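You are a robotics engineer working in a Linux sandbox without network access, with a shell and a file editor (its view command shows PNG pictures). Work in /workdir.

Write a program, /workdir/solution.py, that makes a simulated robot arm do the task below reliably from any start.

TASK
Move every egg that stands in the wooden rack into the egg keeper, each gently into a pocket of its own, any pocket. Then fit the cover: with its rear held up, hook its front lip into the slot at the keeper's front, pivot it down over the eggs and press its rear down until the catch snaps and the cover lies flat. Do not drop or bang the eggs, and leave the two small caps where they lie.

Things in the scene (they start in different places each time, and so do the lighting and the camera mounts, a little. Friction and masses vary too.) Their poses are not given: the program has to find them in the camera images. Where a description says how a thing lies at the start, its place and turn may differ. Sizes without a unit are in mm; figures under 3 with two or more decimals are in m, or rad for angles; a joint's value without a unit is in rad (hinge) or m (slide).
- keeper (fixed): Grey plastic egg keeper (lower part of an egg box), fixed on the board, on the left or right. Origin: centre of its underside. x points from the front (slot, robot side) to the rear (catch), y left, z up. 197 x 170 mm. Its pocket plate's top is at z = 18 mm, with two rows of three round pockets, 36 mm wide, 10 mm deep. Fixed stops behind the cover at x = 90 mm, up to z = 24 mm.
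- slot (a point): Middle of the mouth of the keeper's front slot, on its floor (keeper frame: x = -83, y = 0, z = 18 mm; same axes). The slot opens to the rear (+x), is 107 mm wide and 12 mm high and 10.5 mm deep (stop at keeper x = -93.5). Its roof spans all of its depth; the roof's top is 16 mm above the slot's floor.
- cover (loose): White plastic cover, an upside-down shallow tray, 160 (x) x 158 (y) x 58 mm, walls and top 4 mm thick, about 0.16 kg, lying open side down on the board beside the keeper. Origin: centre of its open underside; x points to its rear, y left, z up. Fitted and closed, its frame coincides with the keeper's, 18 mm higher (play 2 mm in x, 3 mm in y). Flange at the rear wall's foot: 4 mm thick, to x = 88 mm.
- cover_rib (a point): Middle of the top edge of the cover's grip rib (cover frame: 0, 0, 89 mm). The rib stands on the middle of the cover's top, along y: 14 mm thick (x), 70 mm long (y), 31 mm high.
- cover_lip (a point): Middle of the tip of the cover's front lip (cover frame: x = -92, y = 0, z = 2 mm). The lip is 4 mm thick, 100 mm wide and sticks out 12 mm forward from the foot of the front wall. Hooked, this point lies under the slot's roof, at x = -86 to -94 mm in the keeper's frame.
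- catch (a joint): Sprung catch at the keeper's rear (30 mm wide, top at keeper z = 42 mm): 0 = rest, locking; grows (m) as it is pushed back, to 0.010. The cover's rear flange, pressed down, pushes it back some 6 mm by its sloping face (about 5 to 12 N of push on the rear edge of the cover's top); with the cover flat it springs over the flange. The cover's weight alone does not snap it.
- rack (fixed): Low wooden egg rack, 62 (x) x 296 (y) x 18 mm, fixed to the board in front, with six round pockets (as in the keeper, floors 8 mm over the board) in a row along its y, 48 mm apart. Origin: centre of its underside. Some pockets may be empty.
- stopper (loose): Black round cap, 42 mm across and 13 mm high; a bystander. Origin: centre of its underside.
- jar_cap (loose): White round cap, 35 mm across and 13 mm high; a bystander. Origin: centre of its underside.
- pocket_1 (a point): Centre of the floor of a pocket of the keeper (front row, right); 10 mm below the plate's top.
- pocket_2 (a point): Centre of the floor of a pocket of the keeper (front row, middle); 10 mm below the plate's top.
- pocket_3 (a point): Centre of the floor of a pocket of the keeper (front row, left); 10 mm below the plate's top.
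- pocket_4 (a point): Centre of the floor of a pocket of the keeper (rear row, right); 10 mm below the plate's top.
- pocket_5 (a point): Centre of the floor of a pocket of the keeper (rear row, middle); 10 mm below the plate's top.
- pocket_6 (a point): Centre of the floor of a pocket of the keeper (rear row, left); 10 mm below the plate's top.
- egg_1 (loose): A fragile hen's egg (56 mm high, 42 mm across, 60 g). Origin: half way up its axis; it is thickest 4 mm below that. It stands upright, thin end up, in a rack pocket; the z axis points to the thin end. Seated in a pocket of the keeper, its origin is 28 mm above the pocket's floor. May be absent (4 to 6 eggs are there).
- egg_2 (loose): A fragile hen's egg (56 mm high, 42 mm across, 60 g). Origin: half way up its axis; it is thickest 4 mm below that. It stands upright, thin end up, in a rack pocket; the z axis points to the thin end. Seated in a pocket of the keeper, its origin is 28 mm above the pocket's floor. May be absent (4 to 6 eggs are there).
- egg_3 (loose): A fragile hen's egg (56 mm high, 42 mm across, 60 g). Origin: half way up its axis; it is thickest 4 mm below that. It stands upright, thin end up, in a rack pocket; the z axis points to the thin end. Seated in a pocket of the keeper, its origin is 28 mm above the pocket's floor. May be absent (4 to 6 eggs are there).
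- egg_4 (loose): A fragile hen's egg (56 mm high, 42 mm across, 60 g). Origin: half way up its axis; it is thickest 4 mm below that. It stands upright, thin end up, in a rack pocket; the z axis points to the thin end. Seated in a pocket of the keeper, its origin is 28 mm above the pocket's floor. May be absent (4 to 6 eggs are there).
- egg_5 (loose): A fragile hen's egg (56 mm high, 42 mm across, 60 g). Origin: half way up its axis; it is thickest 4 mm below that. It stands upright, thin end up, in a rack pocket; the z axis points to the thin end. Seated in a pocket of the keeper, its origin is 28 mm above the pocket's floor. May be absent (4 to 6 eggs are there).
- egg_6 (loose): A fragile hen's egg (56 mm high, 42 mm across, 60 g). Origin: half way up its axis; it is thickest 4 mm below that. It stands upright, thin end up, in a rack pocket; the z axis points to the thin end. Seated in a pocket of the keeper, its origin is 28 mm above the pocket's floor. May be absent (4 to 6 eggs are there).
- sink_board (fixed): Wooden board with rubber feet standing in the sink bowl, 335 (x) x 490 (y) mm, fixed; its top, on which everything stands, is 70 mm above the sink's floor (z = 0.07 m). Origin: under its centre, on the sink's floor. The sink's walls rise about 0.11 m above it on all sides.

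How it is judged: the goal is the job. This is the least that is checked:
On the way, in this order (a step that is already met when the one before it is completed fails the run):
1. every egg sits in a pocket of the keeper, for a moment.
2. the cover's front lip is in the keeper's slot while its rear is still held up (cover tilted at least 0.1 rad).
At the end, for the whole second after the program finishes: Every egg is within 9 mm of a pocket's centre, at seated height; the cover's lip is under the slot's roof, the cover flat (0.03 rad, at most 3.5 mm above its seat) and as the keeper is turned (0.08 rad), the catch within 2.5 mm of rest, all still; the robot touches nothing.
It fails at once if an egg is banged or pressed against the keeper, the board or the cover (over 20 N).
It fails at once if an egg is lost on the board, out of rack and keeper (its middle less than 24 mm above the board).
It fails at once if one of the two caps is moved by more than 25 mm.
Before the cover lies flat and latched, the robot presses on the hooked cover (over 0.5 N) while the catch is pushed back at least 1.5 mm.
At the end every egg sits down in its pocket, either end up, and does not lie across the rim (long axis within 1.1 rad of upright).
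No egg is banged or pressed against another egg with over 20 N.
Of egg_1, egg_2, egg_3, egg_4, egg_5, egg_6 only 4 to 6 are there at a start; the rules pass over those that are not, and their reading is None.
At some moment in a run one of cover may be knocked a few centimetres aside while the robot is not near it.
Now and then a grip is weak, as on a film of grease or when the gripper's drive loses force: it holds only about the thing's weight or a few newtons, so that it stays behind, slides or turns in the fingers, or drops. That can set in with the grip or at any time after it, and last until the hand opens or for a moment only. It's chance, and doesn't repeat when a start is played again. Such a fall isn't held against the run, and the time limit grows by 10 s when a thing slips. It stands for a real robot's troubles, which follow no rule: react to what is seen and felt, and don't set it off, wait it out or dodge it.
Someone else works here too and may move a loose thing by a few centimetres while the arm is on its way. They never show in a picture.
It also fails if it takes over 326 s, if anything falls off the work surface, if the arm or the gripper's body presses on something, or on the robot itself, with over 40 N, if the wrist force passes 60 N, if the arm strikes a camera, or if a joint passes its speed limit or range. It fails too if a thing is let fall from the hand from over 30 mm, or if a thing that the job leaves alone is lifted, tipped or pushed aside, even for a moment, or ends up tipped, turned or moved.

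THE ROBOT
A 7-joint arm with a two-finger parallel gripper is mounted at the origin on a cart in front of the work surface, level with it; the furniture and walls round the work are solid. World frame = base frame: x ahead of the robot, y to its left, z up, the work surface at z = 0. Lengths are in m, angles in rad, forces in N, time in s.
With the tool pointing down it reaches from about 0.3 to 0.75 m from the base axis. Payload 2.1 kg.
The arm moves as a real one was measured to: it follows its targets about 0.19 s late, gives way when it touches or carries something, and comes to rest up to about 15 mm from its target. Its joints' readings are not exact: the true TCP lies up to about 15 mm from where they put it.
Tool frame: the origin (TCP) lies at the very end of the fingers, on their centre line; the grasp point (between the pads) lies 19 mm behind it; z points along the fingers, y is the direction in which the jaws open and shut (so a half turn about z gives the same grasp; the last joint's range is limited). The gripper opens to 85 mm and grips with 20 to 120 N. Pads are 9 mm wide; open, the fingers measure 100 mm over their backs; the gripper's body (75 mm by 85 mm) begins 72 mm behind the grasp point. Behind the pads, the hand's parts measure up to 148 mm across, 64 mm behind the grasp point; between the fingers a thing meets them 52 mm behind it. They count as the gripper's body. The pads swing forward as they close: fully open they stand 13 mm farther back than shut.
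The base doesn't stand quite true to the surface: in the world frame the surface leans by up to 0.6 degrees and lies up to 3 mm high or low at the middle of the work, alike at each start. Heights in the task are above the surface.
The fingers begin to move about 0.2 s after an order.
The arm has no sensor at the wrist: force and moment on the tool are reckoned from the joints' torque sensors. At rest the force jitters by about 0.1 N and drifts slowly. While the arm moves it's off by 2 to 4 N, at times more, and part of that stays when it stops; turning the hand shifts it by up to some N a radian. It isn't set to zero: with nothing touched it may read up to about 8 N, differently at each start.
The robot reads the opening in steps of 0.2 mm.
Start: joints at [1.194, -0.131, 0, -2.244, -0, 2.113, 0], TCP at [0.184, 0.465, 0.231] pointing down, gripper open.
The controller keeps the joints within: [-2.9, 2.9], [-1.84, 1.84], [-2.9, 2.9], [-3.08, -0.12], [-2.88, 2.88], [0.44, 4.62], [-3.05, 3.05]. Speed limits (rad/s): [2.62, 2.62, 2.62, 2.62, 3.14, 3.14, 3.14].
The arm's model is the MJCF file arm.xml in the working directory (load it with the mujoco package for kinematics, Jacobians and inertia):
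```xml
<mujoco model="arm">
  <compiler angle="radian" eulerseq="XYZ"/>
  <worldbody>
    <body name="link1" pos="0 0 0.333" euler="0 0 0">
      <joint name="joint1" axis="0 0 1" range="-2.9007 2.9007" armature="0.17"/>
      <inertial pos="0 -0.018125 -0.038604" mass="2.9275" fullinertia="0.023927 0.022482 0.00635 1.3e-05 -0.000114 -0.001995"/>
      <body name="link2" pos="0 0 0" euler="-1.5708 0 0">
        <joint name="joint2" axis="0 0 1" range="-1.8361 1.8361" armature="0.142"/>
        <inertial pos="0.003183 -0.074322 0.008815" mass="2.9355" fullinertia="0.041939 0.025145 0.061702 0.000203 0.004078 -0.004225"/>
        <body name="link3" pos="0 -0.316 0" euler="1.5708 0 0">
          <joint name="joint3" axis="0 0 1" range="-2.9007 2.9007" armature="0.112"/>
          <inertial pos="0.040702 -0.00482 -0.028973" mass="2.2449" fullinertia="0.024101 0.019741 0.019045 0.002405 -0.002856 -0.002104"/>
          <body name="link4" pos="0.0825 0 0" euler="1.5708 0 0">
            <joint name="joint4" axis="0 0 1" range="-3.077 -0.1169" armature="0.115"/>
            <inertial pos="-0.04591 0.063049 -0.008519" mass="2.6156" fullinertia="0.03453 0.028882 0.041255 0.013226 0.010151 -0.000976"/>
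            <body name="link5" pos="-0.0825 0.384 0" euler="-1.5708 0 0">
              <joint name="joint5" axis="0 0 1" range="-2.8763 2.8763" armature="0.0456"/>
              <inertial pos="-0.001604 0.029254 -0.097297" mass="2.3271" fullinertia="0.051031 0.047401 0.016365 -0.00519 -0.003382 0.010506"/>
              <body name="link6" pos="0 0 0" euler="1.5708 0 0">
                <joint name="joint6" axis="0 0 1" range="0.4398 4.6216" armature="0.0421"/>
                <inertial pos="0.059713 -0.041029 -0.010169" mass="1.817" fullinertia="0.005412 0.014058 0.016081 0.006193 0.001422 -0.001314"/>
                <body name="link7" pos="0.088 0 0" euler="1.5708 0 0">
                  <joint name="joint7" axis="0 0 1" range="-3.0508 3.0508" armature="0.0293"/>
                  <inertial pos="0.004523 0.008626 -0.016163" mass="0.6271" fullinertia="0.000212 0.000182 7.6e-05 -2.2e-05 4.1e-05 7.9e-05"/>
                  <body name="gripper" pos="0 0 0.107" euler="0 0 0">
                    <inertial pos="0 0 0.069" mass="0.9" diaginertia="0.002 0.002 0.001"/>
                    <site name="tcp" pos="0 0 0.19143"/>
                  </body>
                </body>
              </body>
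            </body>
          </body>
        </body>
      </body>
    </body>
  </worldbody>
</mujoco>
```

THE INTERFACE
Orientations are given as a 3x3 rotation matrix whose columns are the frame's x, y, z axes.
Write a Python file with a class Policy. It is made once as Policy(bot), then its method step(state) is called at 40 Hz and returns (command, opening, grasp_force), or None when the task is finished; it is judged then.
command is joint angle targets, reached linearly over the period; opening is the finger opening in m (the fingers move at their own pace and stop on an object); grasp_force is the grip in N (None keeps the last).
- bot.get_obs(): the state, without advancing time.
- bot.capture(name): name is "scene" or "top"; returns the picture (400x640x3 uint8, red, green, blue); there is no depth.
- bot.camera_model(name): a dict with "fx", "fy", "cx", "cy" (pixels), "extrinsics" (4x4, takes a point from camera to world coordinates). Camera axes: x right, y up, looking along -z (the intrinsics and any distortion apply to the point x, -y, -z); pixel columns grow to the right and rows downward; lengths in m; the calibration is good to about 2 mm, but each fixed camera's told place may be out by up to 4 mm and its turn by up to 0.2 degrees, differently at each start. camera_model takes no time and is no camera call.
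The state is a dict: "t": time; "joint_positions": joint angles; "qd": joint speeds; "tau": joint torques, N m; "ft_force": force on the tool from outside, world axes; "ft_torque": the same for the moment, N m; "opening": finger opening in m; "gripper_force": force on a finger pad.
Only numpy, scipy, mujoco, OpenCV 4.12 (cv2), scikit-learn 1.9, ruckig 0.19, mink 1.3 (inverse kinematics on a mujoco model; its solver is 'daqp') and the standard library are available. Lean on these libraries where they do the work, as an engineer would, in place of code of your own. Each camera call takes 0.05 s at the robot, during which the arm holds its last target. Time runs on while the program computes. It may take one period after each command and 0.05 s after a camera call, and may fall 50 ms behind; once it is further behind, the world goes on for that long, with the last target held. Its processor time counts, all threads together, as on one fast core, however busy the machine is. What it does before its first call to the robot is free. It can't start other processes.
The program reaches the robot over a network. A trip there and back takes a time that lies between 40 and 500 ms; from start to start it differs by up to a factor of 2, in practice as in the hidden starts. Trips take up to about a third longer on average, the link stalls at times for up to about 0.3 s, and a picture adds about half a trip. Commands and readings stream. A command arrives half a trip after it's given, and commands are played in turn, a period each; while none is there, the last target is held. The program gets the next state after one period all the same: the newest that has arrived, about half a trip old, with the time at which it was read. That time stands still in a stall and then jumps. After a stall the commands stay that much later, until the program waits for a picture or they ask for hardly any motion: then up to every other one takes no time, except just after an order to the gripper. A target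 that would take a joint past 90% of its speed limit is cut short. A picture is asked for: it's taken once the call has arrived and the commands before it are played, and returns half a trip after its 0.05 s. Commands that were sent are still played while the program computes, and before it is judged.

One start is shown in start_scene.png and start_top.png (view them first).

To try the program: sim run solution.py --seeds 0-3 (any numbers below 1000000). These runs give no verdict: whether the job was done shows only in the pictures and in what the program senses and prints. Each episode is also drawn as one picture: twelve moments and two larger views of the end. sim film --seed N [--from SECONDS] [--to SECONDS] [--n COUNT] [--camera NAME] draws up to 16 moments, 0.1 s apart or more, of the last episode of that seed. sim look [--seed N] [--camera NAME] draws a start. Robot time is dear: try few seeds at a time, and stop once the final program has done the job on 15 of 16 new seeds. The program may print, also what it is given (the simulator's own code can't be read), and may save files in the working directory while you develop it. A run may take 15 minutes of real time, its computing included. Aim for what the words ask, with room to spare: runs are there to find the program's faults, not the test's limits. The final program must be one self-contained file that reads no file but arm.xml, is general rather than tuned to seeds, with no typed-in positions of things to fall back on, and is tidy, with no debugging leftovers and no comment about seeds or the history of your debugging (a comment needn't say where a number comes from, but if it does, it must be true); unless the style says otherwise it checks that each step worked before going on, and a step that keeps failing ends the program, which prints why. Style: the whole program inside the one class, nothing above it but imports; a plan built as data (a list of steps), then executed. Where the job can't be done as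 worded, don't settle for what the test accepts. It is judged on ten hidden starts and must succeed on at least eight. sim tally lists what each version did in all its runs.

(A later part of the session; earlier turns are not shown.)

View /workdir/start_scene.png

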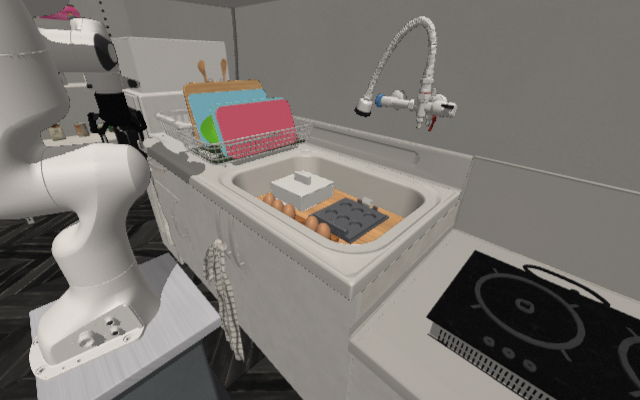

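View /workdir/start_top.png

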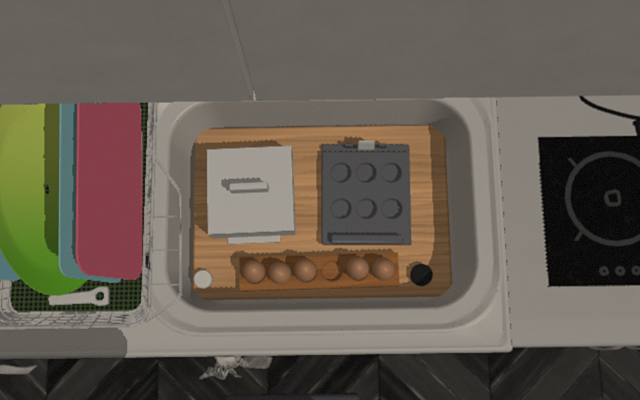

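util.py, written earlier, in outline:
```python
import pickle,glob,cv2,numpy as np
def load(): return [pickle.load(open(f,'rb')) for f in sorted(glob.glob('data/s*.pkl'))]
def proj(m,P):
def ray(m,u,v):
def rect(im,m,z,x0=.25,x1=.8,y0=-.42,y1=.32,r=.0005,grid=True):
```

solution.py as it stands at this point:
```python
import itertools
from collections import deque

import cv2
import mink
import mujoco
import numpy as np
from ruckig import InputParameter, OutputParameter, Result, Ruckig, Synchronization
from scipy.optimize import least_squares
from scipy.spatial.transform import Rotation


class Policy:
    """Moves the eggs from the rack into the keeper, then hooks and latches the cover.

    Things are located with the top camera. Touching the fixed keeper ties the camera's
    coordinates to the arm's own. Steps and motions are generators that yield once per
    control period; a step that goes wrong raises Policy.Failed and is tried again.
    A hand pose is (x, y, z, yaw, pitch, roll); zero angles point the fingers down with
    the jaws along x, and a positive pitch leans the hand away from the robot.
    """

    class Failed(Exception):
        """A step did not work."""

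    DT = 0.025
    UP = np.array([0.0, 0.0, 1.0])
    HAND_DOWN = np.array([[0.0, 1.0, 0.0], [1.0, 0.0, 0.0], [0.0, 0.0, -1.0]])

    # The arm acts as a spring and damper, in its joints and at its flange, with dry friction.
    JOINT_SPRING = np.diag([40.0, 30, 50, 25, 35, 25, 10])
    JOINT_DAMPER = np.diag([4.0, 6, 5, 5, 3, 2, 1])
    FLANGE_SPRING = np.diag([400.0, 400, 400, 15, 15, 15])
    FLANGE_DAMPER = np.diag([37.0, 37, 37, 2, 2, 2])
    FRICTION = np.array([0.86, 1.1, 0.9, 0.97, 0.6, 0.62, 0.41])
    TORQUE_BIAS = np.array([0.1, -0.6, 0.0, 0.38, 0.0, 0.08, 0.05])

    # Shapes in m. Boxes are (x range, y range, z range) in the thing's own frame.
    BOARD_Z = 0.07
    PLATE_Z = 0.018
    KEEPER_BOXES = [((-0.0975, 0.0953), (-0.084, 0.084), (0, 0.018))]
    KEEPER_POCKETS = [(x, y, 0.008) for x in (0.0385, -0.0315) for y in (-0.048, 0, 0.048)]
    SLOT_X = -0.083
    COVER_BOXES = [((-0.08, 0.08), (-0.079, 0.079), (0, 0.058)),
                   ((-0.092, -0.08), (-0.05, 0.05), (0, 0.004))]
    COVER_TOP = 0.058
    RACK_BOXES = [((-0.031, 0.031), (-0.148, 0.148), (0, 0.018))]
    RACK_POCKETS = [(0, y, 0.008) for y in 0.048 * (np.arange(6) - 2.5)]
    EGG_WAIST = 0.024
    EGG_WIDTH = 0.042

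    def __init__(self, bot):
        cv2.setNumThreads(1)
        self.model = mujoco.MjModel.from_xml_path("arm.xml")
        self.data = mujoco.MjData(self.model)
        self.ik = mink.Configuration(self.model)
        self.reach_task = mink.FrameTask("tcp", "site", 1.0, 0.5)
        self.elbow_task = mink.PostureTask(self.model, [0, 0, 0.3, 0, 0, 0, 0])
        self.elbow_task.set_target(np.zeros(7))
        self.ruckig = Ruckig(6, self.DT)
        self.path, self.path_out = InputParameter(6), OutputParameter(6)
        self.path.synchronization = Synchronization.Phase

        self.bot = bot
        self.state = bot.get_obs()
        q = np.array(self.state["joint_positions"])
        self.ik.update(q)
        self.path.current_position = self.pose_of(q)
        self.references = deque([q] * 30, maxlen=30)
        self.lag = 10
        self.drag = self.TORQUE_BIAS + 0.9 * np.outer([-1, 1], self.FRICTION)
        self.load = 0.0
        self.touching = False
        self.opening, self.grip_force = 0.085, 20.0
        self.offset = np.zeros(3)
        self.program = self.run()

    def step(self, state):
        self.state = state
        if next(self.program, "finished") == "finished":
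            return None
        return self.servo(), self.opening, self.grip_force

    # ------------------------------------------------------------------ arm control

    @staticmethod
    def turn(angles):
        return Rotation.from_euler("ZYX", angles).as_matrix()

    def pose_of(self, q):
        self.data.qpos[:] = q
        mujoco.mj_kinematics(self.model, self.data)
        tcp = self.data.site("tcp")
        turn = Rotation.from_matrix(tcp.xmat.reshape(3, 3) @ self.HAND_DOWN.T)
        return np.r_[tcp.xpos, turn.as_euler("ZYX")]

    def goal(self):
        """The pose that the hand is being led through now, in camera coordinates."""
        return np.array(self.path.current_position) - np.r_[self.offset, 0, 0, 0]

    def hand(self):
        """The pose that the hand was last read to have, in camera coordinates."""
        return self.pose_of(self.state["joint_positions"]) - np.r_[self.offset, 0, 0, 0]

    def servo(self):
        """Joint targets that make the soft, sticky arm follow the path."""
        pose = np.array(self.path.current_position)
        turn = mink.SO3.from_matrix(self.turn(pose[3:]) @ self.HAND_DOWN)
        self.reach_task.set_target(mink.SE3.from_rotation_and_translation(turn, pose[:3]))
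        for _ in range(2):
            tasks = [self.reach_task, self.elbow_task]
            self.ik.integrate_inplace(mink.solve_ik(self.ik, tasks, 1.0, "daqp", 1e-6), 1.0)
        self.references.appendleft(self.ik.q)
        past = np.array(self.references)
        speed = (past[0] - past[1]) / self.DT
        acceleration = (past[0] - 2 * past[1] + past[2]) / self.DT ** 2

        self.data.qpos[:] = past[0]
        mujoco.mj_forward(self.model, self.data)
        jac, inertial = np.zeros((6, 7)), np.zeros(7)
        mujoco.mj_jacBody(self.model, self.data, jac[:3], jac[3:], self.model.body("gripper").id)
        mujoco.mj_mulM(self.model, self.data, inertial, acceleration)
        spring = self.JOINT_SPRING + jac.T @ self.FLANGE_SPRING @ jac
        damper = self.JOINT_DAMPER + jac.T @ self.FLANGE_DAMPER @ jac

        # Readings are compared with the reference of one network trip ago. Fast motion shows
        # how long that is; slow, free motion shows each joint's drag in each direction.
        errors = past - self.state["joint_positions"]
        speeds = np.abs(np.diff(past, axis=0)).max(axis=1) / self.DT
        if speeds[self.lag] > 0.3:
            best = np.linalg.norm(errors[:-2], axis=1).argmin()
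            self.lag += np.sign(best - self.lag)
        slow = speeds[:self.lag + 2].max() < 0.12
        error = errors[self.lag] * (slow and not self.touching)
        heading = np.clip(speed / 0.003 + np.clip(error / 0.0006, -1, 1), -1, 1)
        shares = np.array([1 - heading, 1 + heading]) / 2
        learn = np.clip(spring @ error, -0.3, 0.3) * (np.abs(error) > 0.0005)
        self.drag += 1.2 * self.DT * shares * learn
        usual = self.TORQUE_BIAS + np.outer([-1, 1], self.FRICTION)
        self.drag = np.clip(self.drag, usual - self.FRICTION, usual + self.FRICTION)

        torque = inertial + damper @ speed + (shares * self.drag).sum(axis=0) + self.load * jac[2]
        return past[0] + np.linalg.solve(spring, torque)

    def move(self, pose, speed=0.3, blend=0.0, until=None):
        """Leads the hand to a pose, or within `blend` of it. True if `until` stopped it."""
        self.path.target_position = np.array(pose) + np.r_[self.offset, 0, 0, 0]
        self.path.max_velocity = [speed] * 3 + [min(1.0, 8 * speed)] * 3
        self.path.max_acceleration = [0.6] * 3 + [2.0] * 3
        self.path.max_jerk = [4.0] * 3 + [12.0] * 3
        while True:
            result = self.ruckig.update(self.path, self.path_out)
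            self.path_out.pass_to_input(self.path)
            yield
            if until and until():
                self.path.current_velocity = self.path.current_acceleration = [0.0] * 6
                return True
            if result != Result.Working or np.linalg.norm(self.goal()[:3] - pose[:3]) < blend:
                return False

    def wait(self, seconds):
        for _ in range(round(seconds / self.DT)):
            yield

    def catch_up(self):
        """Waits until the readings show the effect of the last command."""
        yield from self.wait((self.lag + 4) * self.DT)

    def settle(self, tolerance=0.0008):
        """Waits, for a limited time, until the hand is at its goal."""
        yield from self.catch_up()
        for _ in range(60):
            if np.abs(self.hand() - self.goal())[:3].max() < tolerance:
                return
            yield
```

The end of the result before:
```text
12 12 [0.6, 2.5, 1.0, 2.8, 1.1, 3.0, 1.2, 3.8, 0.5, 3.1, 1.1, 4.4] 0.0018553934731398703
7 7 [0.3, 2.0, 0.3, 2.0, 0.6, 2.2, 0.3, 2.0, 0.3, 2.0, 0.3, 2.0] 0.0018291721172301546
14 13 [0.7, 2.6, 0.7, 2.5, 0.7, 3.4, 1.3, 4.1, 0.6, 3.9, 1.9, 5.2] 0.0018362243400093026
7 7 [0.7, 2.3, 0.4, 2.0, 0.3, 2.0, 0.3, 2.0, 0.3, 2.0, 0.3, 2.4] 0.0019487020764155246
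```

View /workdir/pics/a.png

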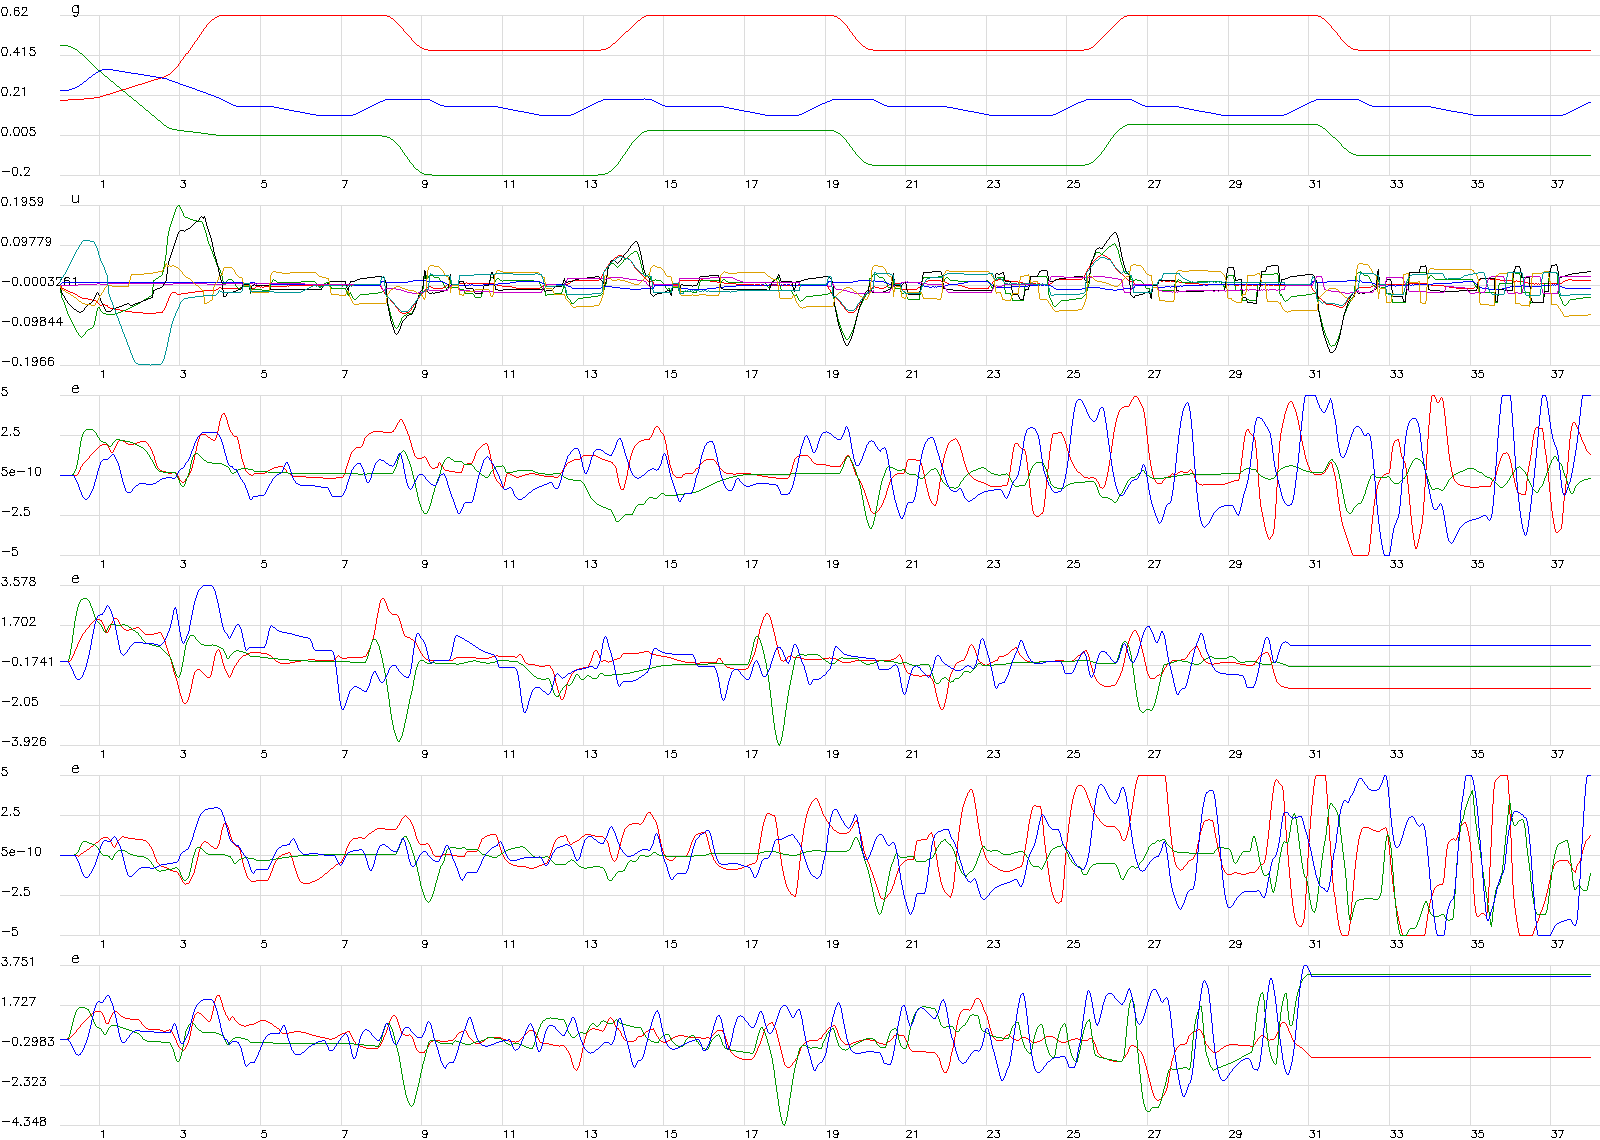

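```bash
cd /workdir; python - <<'E'
s=open('solution.py').read()
a=s.index("        # Readings are compared"); b=s.index("    def move(")
s=s[:a]+'''        # Readings are compared with what was sent one network trip ago. Fast motion shows how
        # long that is; slow, free motion shows each joint's drag in each direction.
        q, qd = self.state["joint_positions"], self.state["qd"]
        speeds = np.abs(np.diff(past, axis=0)).max(axis=1) / self.DT
        if speeds[self.lag] > 0.3:
            self.lag += np.sign(np.linalg.norm(past[:-2] - q, axis=1).argmin() - self.lag)
        error = np.zeros(7)
        fresh = self.state["t"] > self.last_reading
        self.last_reading = self.state["t"]
        if speeds[:self.lag + 2].max() < 0.15 and fresh and not self.touching:
            error = past[self.lag] - q
            drag = spring @ (self.sent[self.lag - 1] - q) - damper @ qd
            sliding = np.array([qd < -0.006, qd > 0.006])
            self.drag += 0.04 * sliding * np.clip(drag - self.drag, -0.3, 0.3)
        heading = np.clip(speed / 0.003 + np.clip(error / 0.0008, -0.95, 0.95), -1, 1)
        drag = self.drag.mean(axis=0) + heading * (self.drag[1] - self.drag[0]) / 2
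        self.trim = 0.99 * self.trim + 1.0 * self.DT * np.clip(spring @ error, -0.3, 0.3)

        target = past[0] + np.linalg.solve(spring, damper @ speed + drag + self.trim)
        self.sent.appendleft(target)
        return target + np.linalg.solve(spring, inertial + self.load * jac[2])

'''+s[b:]
s=s.replace("        self.lag = 10\n","        self.sent = self.references.copy()\n        self.lag, self.last_reading = 10, 0.0\n        self.trim = np.zeros(7)\n")
open('solution.py','w').write(s)
E
python sur.py
```

View /workdir/pics/a.png

```text
12 13 [0.6, 3.1, 0.7, 2.4, 1.1, 3.4, 0.6, 2.4, 0.8, 2.7, 0.6, 2.4] 0.0019793770779138325
7 8 [0.3, 2.0, 0.3, 2.0, 1.0, 2.7, 0.3, 1.9, 0.9, 2.5, 0.3, 2.0] 0.0019788990339148784
14 14 [0.7, 2.6, 0.7, 2.5, 0.7, 2.5, 0.4, 2.6, 0.7, 2.8, 0.7, 2.9] 0.0018475248584246843
7 8 [0.9, 2.6, 0.4, 2.0, 0.4, 2.0, 0.3, 1.9, 0.3, 2.0, 0.3, 2.0] 0.00195851596260843
```

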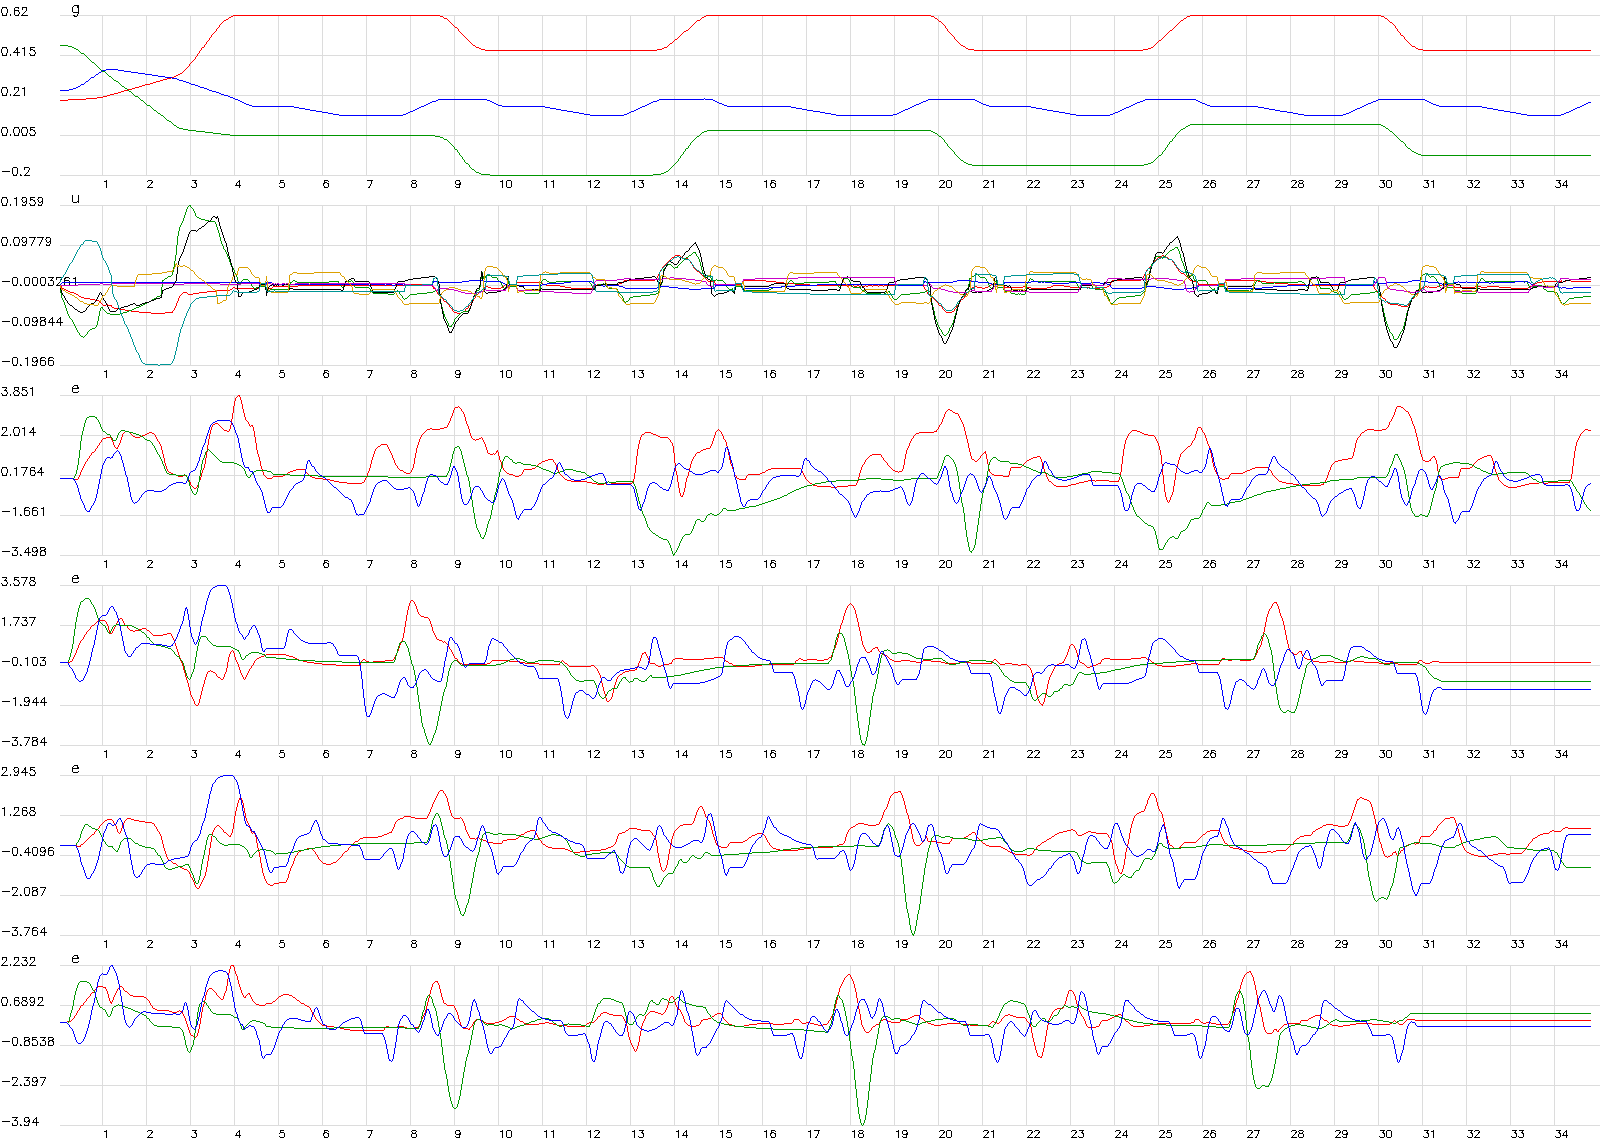

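```bash
cd /workdir; python - <<'E'
s=open('solution.py').read()
s=s.replace('''        self.trim = 0.99 * self.trim + 1.0 * self.DT * np.clip(spring @ error, -0.3, 0.3)
''','''        if not self.touching:
            self.trim = 0.99 * self.trim + self.DT * np.clip(spring @ error, -0.3, 0.3)
''')
s=s.replace("        self.state = state\n","        self.state = state\n        self.forces.append(state[\"ft_force\"])\n")
s=s.replace("        self.touching = False\n","        self.touching = False\n        self.forces = deque([self.state[\"ft_force\"]] * 8, maxlen=8)\n")
s+='''
    def shift(self, vector, speed=0.3, blend=0.0):
        yield from self.move(self.goal() + np.r_[vector, 0, 0, 0], speed, blend)

    def feel(self, pose, force=4.0, speed=0.015):
        """Creeps towards a pose. Returns the hand's pose where it was resisted, else None."""
        direction = (pose - self.goal())[:3]
        direction /= np.linalg.norm(direction)
        unloaded = np.mean(self.forces, axis=0)

        def resisted(share=1.0):
            return ((unloaded - list(self.forces)[-3:]) @ direction).min() > share * force

        self.touching = True
        while True:
            stopped = yield from self.move(pose, speed, until=resisted)
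            yield from self.catch_up()
            if resisted(0.7):
                return self.hand()
            if not stopped:
                return None

    def leave(self, pose, speed=0.08, blend=0.0):
        """Moves out of contact."""
        yield from self.move(pose, speed, blend)
        self.touching = False

    def set_fingers(self, opening, speed=0.06):
        """Moves the fingers gently, and waits until they have stopped."""
        start = self.state["opening"]
        ticks = int(abs(opening - start) / speed / self.DT) + 2
        for self.opening in np.linspace(start, opening, ticks):
            yield
        yield from self.catch_up()
        yield from self.wait(0.25)

    # ------------------------------------------------------------------ geometry and vision

    def place(self, frame, points):
        """World coordinates of points given in a frame (x, y, z, yaw, pitch, roll)."""
        return np.asarray(points) @ self.turn(frame[3:]).T + frame[:3]

    def pose_at(self, frame, *point):
        """The pose that is turned as the frame is, at a point given in that frame."""
        return np.r_[self.place(frame, point), frame[3:]]

    @staticmethod
    def project(camera, points):
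        to_world = np.asarray(camera["extrinsics"])
        x, y, z = np.moveaxis((points - to_world[:3, 3]) @ to_world[:3, :3], -1, 0)
        return np.stack([camera["cx"] - camera["fx"] * x / z, camera["cy"] + camera["fy"] * y / z], -1)

    @staticmethod
    def unproject(camera, pixels, height):
        to_world = np.asarray(camera["extrinsics"])
        u, v = np.asarray(pixels, float).T
        rays = np.stack([(u - camera["cx"]) / camera["fx"], (camera["cy"] - v) / camera["fy"],
                         -np.ones_like(u)], -1) @ to_world[:3, :3].T
        return to_world[:3, 3] + rays * (height - to_world[2, 3]) / rays[..., 2:]

    @staticmethod
    def tint(image):
        """Two colour ratios that shadows leave alone: warmth, and how far from yellow."""
        red, green, blue = np.moveaxis(np.log(np.maximum(image, 0) + 2), -1, 0)
        return np.stack([red - blue, 2 * (red + blue - 2 * green)], -1)

    def take_picture(self):
        self.image = self.bot.capture("top").astype(np.float32)
        self.camera = self.bot.camera_model("top")

    def plan_view(self, height, cell):
        """The picture resampled on a level grid over the board, and the grid's points."""
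        low, high = self.board
        grid = np.stack(np.meshgrid(np.arange(low[0] - 0.04, high[0] + 0.04, cell),
                                    np.arange(low[1] - 0.04, high[1] + 0.04, cell), [height],
                                    indexing="ij"), -1)[:, :, 0]
        pixels = self.project(self.camera, grid).astype(np.float32)
        return cv2.remap(self.image, pixels, None, cv2.INTER_LINEAR), grid

    @staticmethod
    def search(score, grid, box, turns):
        """The frame in which a box best covers high scores and has low ones round it."""
        cell = grid[1, 0, 0] - grid[0, 0, 0]
        half = np.ptp(box[:2], axis=1) / 2
        reach = int(np.hypot(*half) / cell) + 6
        cells = np.moveaxis(np.mgrid[-reach:reach + 1, -reach:reach + 1], 0, -1) * cell
        padded = np.pad(score.astype(np.float32), reach)
        found = []
        for yaw in np.arange(-turns, turns, 0.03):
            local = cells @ [[np.cos(yaw), -np.sin(yaw)], [np.sin(yaw), np.cos(yaw)]]
            outside = (np.abs(local) - half).max(axis=-1)
            pattern = np.select([outside < -0.008, outside < 0, outside < 0.008], [0.2, 1, -1], 0)
            match = cv2.matchTemplate(padded, pattern.astype(np.float32), cv2.TM_CCORR)
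            _, best, _, (column, row) = cv2.minMaxLoc(match)
            found.append((best, *grid[row, column, :2], yaw))
        return max(found)[1:]

    @staticmethod
    def edge_points(channel, contrast):
        """Sub-pixel points where a channel passes half way between its nearby extremes."""
        window = np.ones((5, 5))
        high, low = cv2.dilate(channel, window), cv2.erode(channel, window)
        level = channel - (high + low) / 2
        points = []
        for du, dv in (1, 0), (0, 1):
            after = np.roll(level, (-dv, -du), (0, 1))
            v, u = np.nonzero((level * after < 0) & (high - low > contrast))
            share = level[v, u] / (level[v, u] - after[v, u])
            points.append(np.c_[u + share * du, v + share * dv])
        return np.vstack(points)

    def outline_distance(self, frame, boxes, pixels, camera):
        """Signed distance, in pixels, to the outline that some boxes have in the picture."""
        distances = []
        for box in boxes:
            corners = self.project(camera, self.place(frame, list(itertools.product(*box))))
            hull = corners[cv2.convexHull(corners.astype(np.float32), returnPoints=False)[:, 0]]
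            sides = np.roll(hull, -1, axis=0) - hull
            normals = sides[:, ::-1] * [1, -1] / np.linalg.norm(sides, axis=1, keepdims=True)
            distances.append((pixels @ normals.T - (normals * hull).sum(axis=1)).max(axis=1))
        return np.min(distances, axis=0)

    def fit(self, name, frame, boxes, edges):
        """Refines a frame's x, y and yaw so that the boxes' outline lies on the edge points."""
        def misfit(values, pixels):
            frame[[0, 1, 3]] = values
            return self.outline_distance(frame, boxes, pixels, self.camera)

        values = frame[[0, 1, 3]]
        for gate in 3.0, 1.5, 1.0:
            near = edges[np.abs(misfit(values, edges)) < gate]
            if len(near) < 170:
                raise self.Failed(f"the {name} is not in the picture")
            values = least_squares(misfit, values, args=(near,), loss="cauchy", f_scale=0.4,
                                   x_scale=[0.001, 0.001, 0.01]).x
        frame[[0, 1, 3]] = values
        return frame

    def find_fixtures(self):
        """Locates the board, the keeper and the rack, and learns the colours of things."""
        red, green, blue = np.moveaxis(self.image, -1, 0)
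        wood = (red > 1.4 * blue) & (red > green) & (green > 1.1 * blue)
        wood = cv2.morphologyEx(wood.astype(np.uint8), cv2.MORPH_OPEN, np.ones((2, 2)))
        contours, _ = cv2.findContours(wood, cv2.RETR_EXTERNAL, cv2.CHAIN_APPROX_NONE)
        rim = self.unproject(self.camera, max(contours, key=cv2.contourArea)[:, 0], self.BOARD_Z)
        self.board = np.percentile(rim, [3, 97], axis=0)

        view, grid = self.plan_view(self.BOARD_Z + self.PLATE_Z, 0.002)
        tint = self.tint(view)
        warmth = tint[..., 0]
        on_board = ((grid > self.board[0]) & (grid < self.board[1]))[..., :2].all(axis=-1)
        grey = on_board & (warmth < 0.3)
        board_tint = np.median(tint[on_board & ~grey], axis=0)
        dark = grey & (view[..., 2] < np.percentile(view[grey, 2], 30) * 1.3)
        red_wood = warmth > board_tint[0] + 0.13

        x, y, yaw = self.search(grey + dark * 1.0 - 1, grid, self.KEEPER_BOXES[0], 0.4)
        edges = self.edge_points(red - blue, 15)
        self.keeper = self.fit("keeper", np.array([x, y, self.BOARD_Z, yaw, 0, 0]),
                               self.KEEPER_BOXES, edges)
        x, y, yaw = self.search(red_wood * 2.0 - 1, grid, self.RACK_BOXES[0], 0.4)
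        edges = self.edge_points(self.tint(self.image)[..., 0], 0.15)
        self.rack = self.fit("rack", np.array([x, y, self.BOARD_Z, yaw, 0, 0]), self.RACK_BOXES, edges)

        pockets = self.place(self.rack, self.RACK_POCKETS)[:, :2]
        in_pocket = np.linalg.norm(grid[..., None, :2] - pockets, axis=-1).min(axis=-1) < 0.014
        self.tints = np.array([np.median(tint[in_pocket & ~red_wood], axis=0), board_tint,
                               np.median(tint[on_board & red_wood], axis=0),
                               np.median(tint[dark], axis=0), np.median(tint[grey & ~dark], axis=0)])

    def find_eggs(self):
        """Every egg as (centre, direction of its length if it is lying, else None)."""
        view, grid = self.plan_view(self.BOARD_Z + 0.008 + self.EGG_WAIST, 0.001)
        tint = self.tint(cv2.GaussianBlur(view, (0, 0), 1.2))
        shell = np.linalg.norm(tint[..., None, :] - self.tints, axis=-1).argmin(axis=-1) == 0
        contours, _ = cv2.findContours(shell.astype(np.uint8), cv2.RETR_CCOMP, cv2.CHAIN_APPROX_NONE)
        glints = [contour for contour in contours if cv2.contourArea(contour) < 250]
        shell = cv2.drawContours(shell.astype(np.uint8), glints, -1, 1, cv2.FILLED)
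        shell = cv2.morphologyEx(shell, cv2.MORPH_OPEN, cv2.getStructuringElement(cv2.MORPH_ELLIPSE, (15, 15)))
        depth = cv2.distanceTransform(shell, cv2.DIST_L2, cv2.DIST_MASK_PRECISE)
        cores = []
        while depth.max() > 14:
            row, column = np.unravel_index(depth.argmax(), depth.shape)
            cores.append(grid[row, column])
            cv2.circle(depth, (int(column), int(row)), 30, 0, cv2.FILLED)
        points = grid[shell > 0]
        distances = np.linalg.norm(points[:, None] - np.reshape(cores, (-1, 3)), axis=-1)
        eggs = []
        for distance in distances.T:
            own = points[(distance == distances.min(axis=1)) & (distance < 0.036)]
            spread, axes = np.linalg.eigh(np.cov(own[:, :2].T))
            eggs.append((own.mean(axis=0), axes[:, 1] if spread[1] > 1.45 * spread[0] else None))
        return eggs

    def find_cover(self, height, pitch=0.0):
        """The cover's frame, from the outline of its bright top."""
        top = (*self.COVER_BOXES[0][:2], (self.COVER_TOP,))
        view, grid = self.plan_view(height + self.COVER_TOP, 0.002)
        blue = view[..., 2]
        x, y, yaw = self.search(np.minimum(blue / np.percentile(blue, 90), 1) - 0.7, grid, top, 0.8)
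        frame = np.array([x, y, height + self.COVER_TOP, yaw, pitch, 0])
        return self.fit("cover", self.pose_at(frame, 0, 0, -self.COVER_TOP), [top],
                        self.edge_points(np.ascontiguousarray(self.image[..., 2]), 20))
'''
open('solution.py','w').write(s)
E
cat > pv.py <<'E'
from util import *
from solution import Policy
import time,itertools
np.set_printoptions(precision=4,suppress=True,linewidth=200)
O=[]
for d in load():
    p=Policy.__new__(Policy);p.image=d['top'].astype(np.float32);p.camera=d['top_m']
    t=time.time();p.find_fixtures();t1=time.time();E=p.find_eggs();t2=time.time();c=p.find_cover(.07);t3=time.time()
    c2=p.fit('c',c.copy(),p.COVER_BOXES,p.edge_points(p.image[...,0]-p.image[...,2],15))
    print(p.board[:,:2].ravel(),p.keeper[[0,1,3]],p.rack[[0,1,3]],c[[0,1,3]],(c2-c)[[0,1,3]],len(E),sum(e[1] is not None for e in E),np.diff([t,t1,t2,t3]).round(2), min(e[0][0] for e in E)-p.board[0,0])
    im=cv2.resize(d['top'][...,::-1],None,fx=2,fy=2,interpolation=cv2.INTER_CUBIC)
    def dr(P): cv2.polylines(im,[((p.project(p.camera,P)*2+.5)*16).astype(np.int32)],True,(0,255,0),1,cv2.LINE_AA,4)
    for f,b,z in((p.keeper,p.KEEPER_BOXES[0],.018),(p.rack,p.RACK_BOXES[0],.018),(c,p.COVER_BOXES[0],.058)): dr(p.place(f,[(b[0][i],b[1][j],z) for i,j in((0,0),(0,1),(1,1),(1,0))]))
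    a=np.arange(0,6.3,.2)
    for e in E: dr(e[0]+.021*np.c_[np.cos(a),np.sin(a),0*a])
    O.append(im[190:610,350:990])
cv2.imwrite('pics/a.png',np.vstack([np.hstack(O[i:i+3]) for i in range(0,12,3)]))
E
python pv.py
```

View /workdir/pics/a.png

```text
[ 0.3843 -0.3252  0.7173  0.1609] [0.5865 0.0064 0.088 ] [ 0.4309 -0.0991 -0.0232] [ 0.5853 -0.1969 -0.055 ] [ 0.0001 -0.0001  0.0007] 6 0 [0.43 0.31 0.21] 0.04203298350824447
[ 0.3901 -0.3294  0.7235  0.1571] [ 0.6079 -0.2221 -0.0989] [ 0.4545 -0.0672  0.0415] [ 0.6166  0.0097 -0.143 ] [ 0.0003 -0.0001  0.0007] 6 0 [0.41 0.31 0.22] 0.06085249621785288
[ 0.3878 -0.3332  0.7207  0.1532] [0.5938 0.0211 0.018 ] [ 0.4427 -0.1061 -0.0075] [ 0.6165 -0.2167  0.1304] [ 0.0003 -0.0006 -0.0009] 4 0 [0.35 0.1  0.23] 0.05441207153502192
[ 0.3903 -0.3292  0.7246  0.158 ] [ 0.5938 -0.2219 -0.0828] [ 0.4446 -0.0839 -0.0071] [ 0.6219  0.0398 -0.1484] [ 0.0004 -0.     -0.0003] 5 0 [0.34 0.11 0.24] 0.05323391370173891
[ 0.3865 -0.3298  0.7187  0.1558] [ 0.5883  0.0119 -0.0457] [ 0.4471 -0.0959 -0.0131] [ 0.6185 -0.2258  0.023 ] [ 0.0003 -0.0006 -0.0027] 4 0 [0.46 0.08 0.22] 0.05766020170674946
[ 0.3826 -0.3283  0.7152  0.1556] [ 0.5947 -0.2113 -0.0869] [ 0.4321 -0.0645 -0.0113] [ 0.5895  0.0564 -0.0753] [ 0.0002 -0.0002  0.0007] 5 0 [0.32 0.12 0.21] 0.04626904761904782
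[ 0.3881 -0.3316  0.7218  0.1552] [ 0.6012 -0.1736 -0.023 ] [ 0.4409 -0.0686 -0.0562] [ 0.5986  0.0366 -0.0287] [ 0.0004 -0.0002 -0.0009] 5 0 [0.42 0.08 0.22] 0.046376383763839124
[ 0.3892 -0.3293  0.7227  0.1573] [ 0.6044  0.0565 -0.0511] [ 0.4528 -0.0977 -0.0261] [ 0.6175 -0.211   0.2254] [ 0.0005 -0.      0.0016] 5 0 [0.42 0.21 0.2 ] 0.061669969512195444
[ 0.3858 -0.331   0.7198  0.1562] [ 0.5879 -0.1526  0.0573] [ 0.4361 -0.0683 -0.0407] [ 0.6214  0.0521 -0.0319] [ 0.0012 -0.0001 -0.0033] 6 0 [0.36 0.1  0.21] 0.046193498452013204
[ 0.3922 -0.3286  0.7251  0.1578] [0.6129 0.0486 0.0541] [ 0.4526 -0.0964 -0.0608] [ 0.6097 -0.1951  0.1643] [ 0.0001 -0.0006 -0.0006] 4 0 [0.36 0.13 0.21] 0.05125782537067597
[ 0.3877 -0.3281  0.7203  0.1574] [ 0.6014 -0.2228 -0.071 ] [ 0.4418 -0.065   0.0072] [0.6036 0.0119 0.2321] [0.0004 0.0001 0.0003] 6 0 [0.35 0.12 0.21] 0.051834315169367096
[ 0.3814 -0.3304  0.7138  0.1552] [ 0.5751 -0.1752 -0.0942] [ 0.4279 -0.059   0.0239] [ 0.5983  0.043  -0.2529] [ 0.0003 -0.0002  0.0007] 4 0 [0.33 0.1  0.2 ] 0.04257996894409899
```

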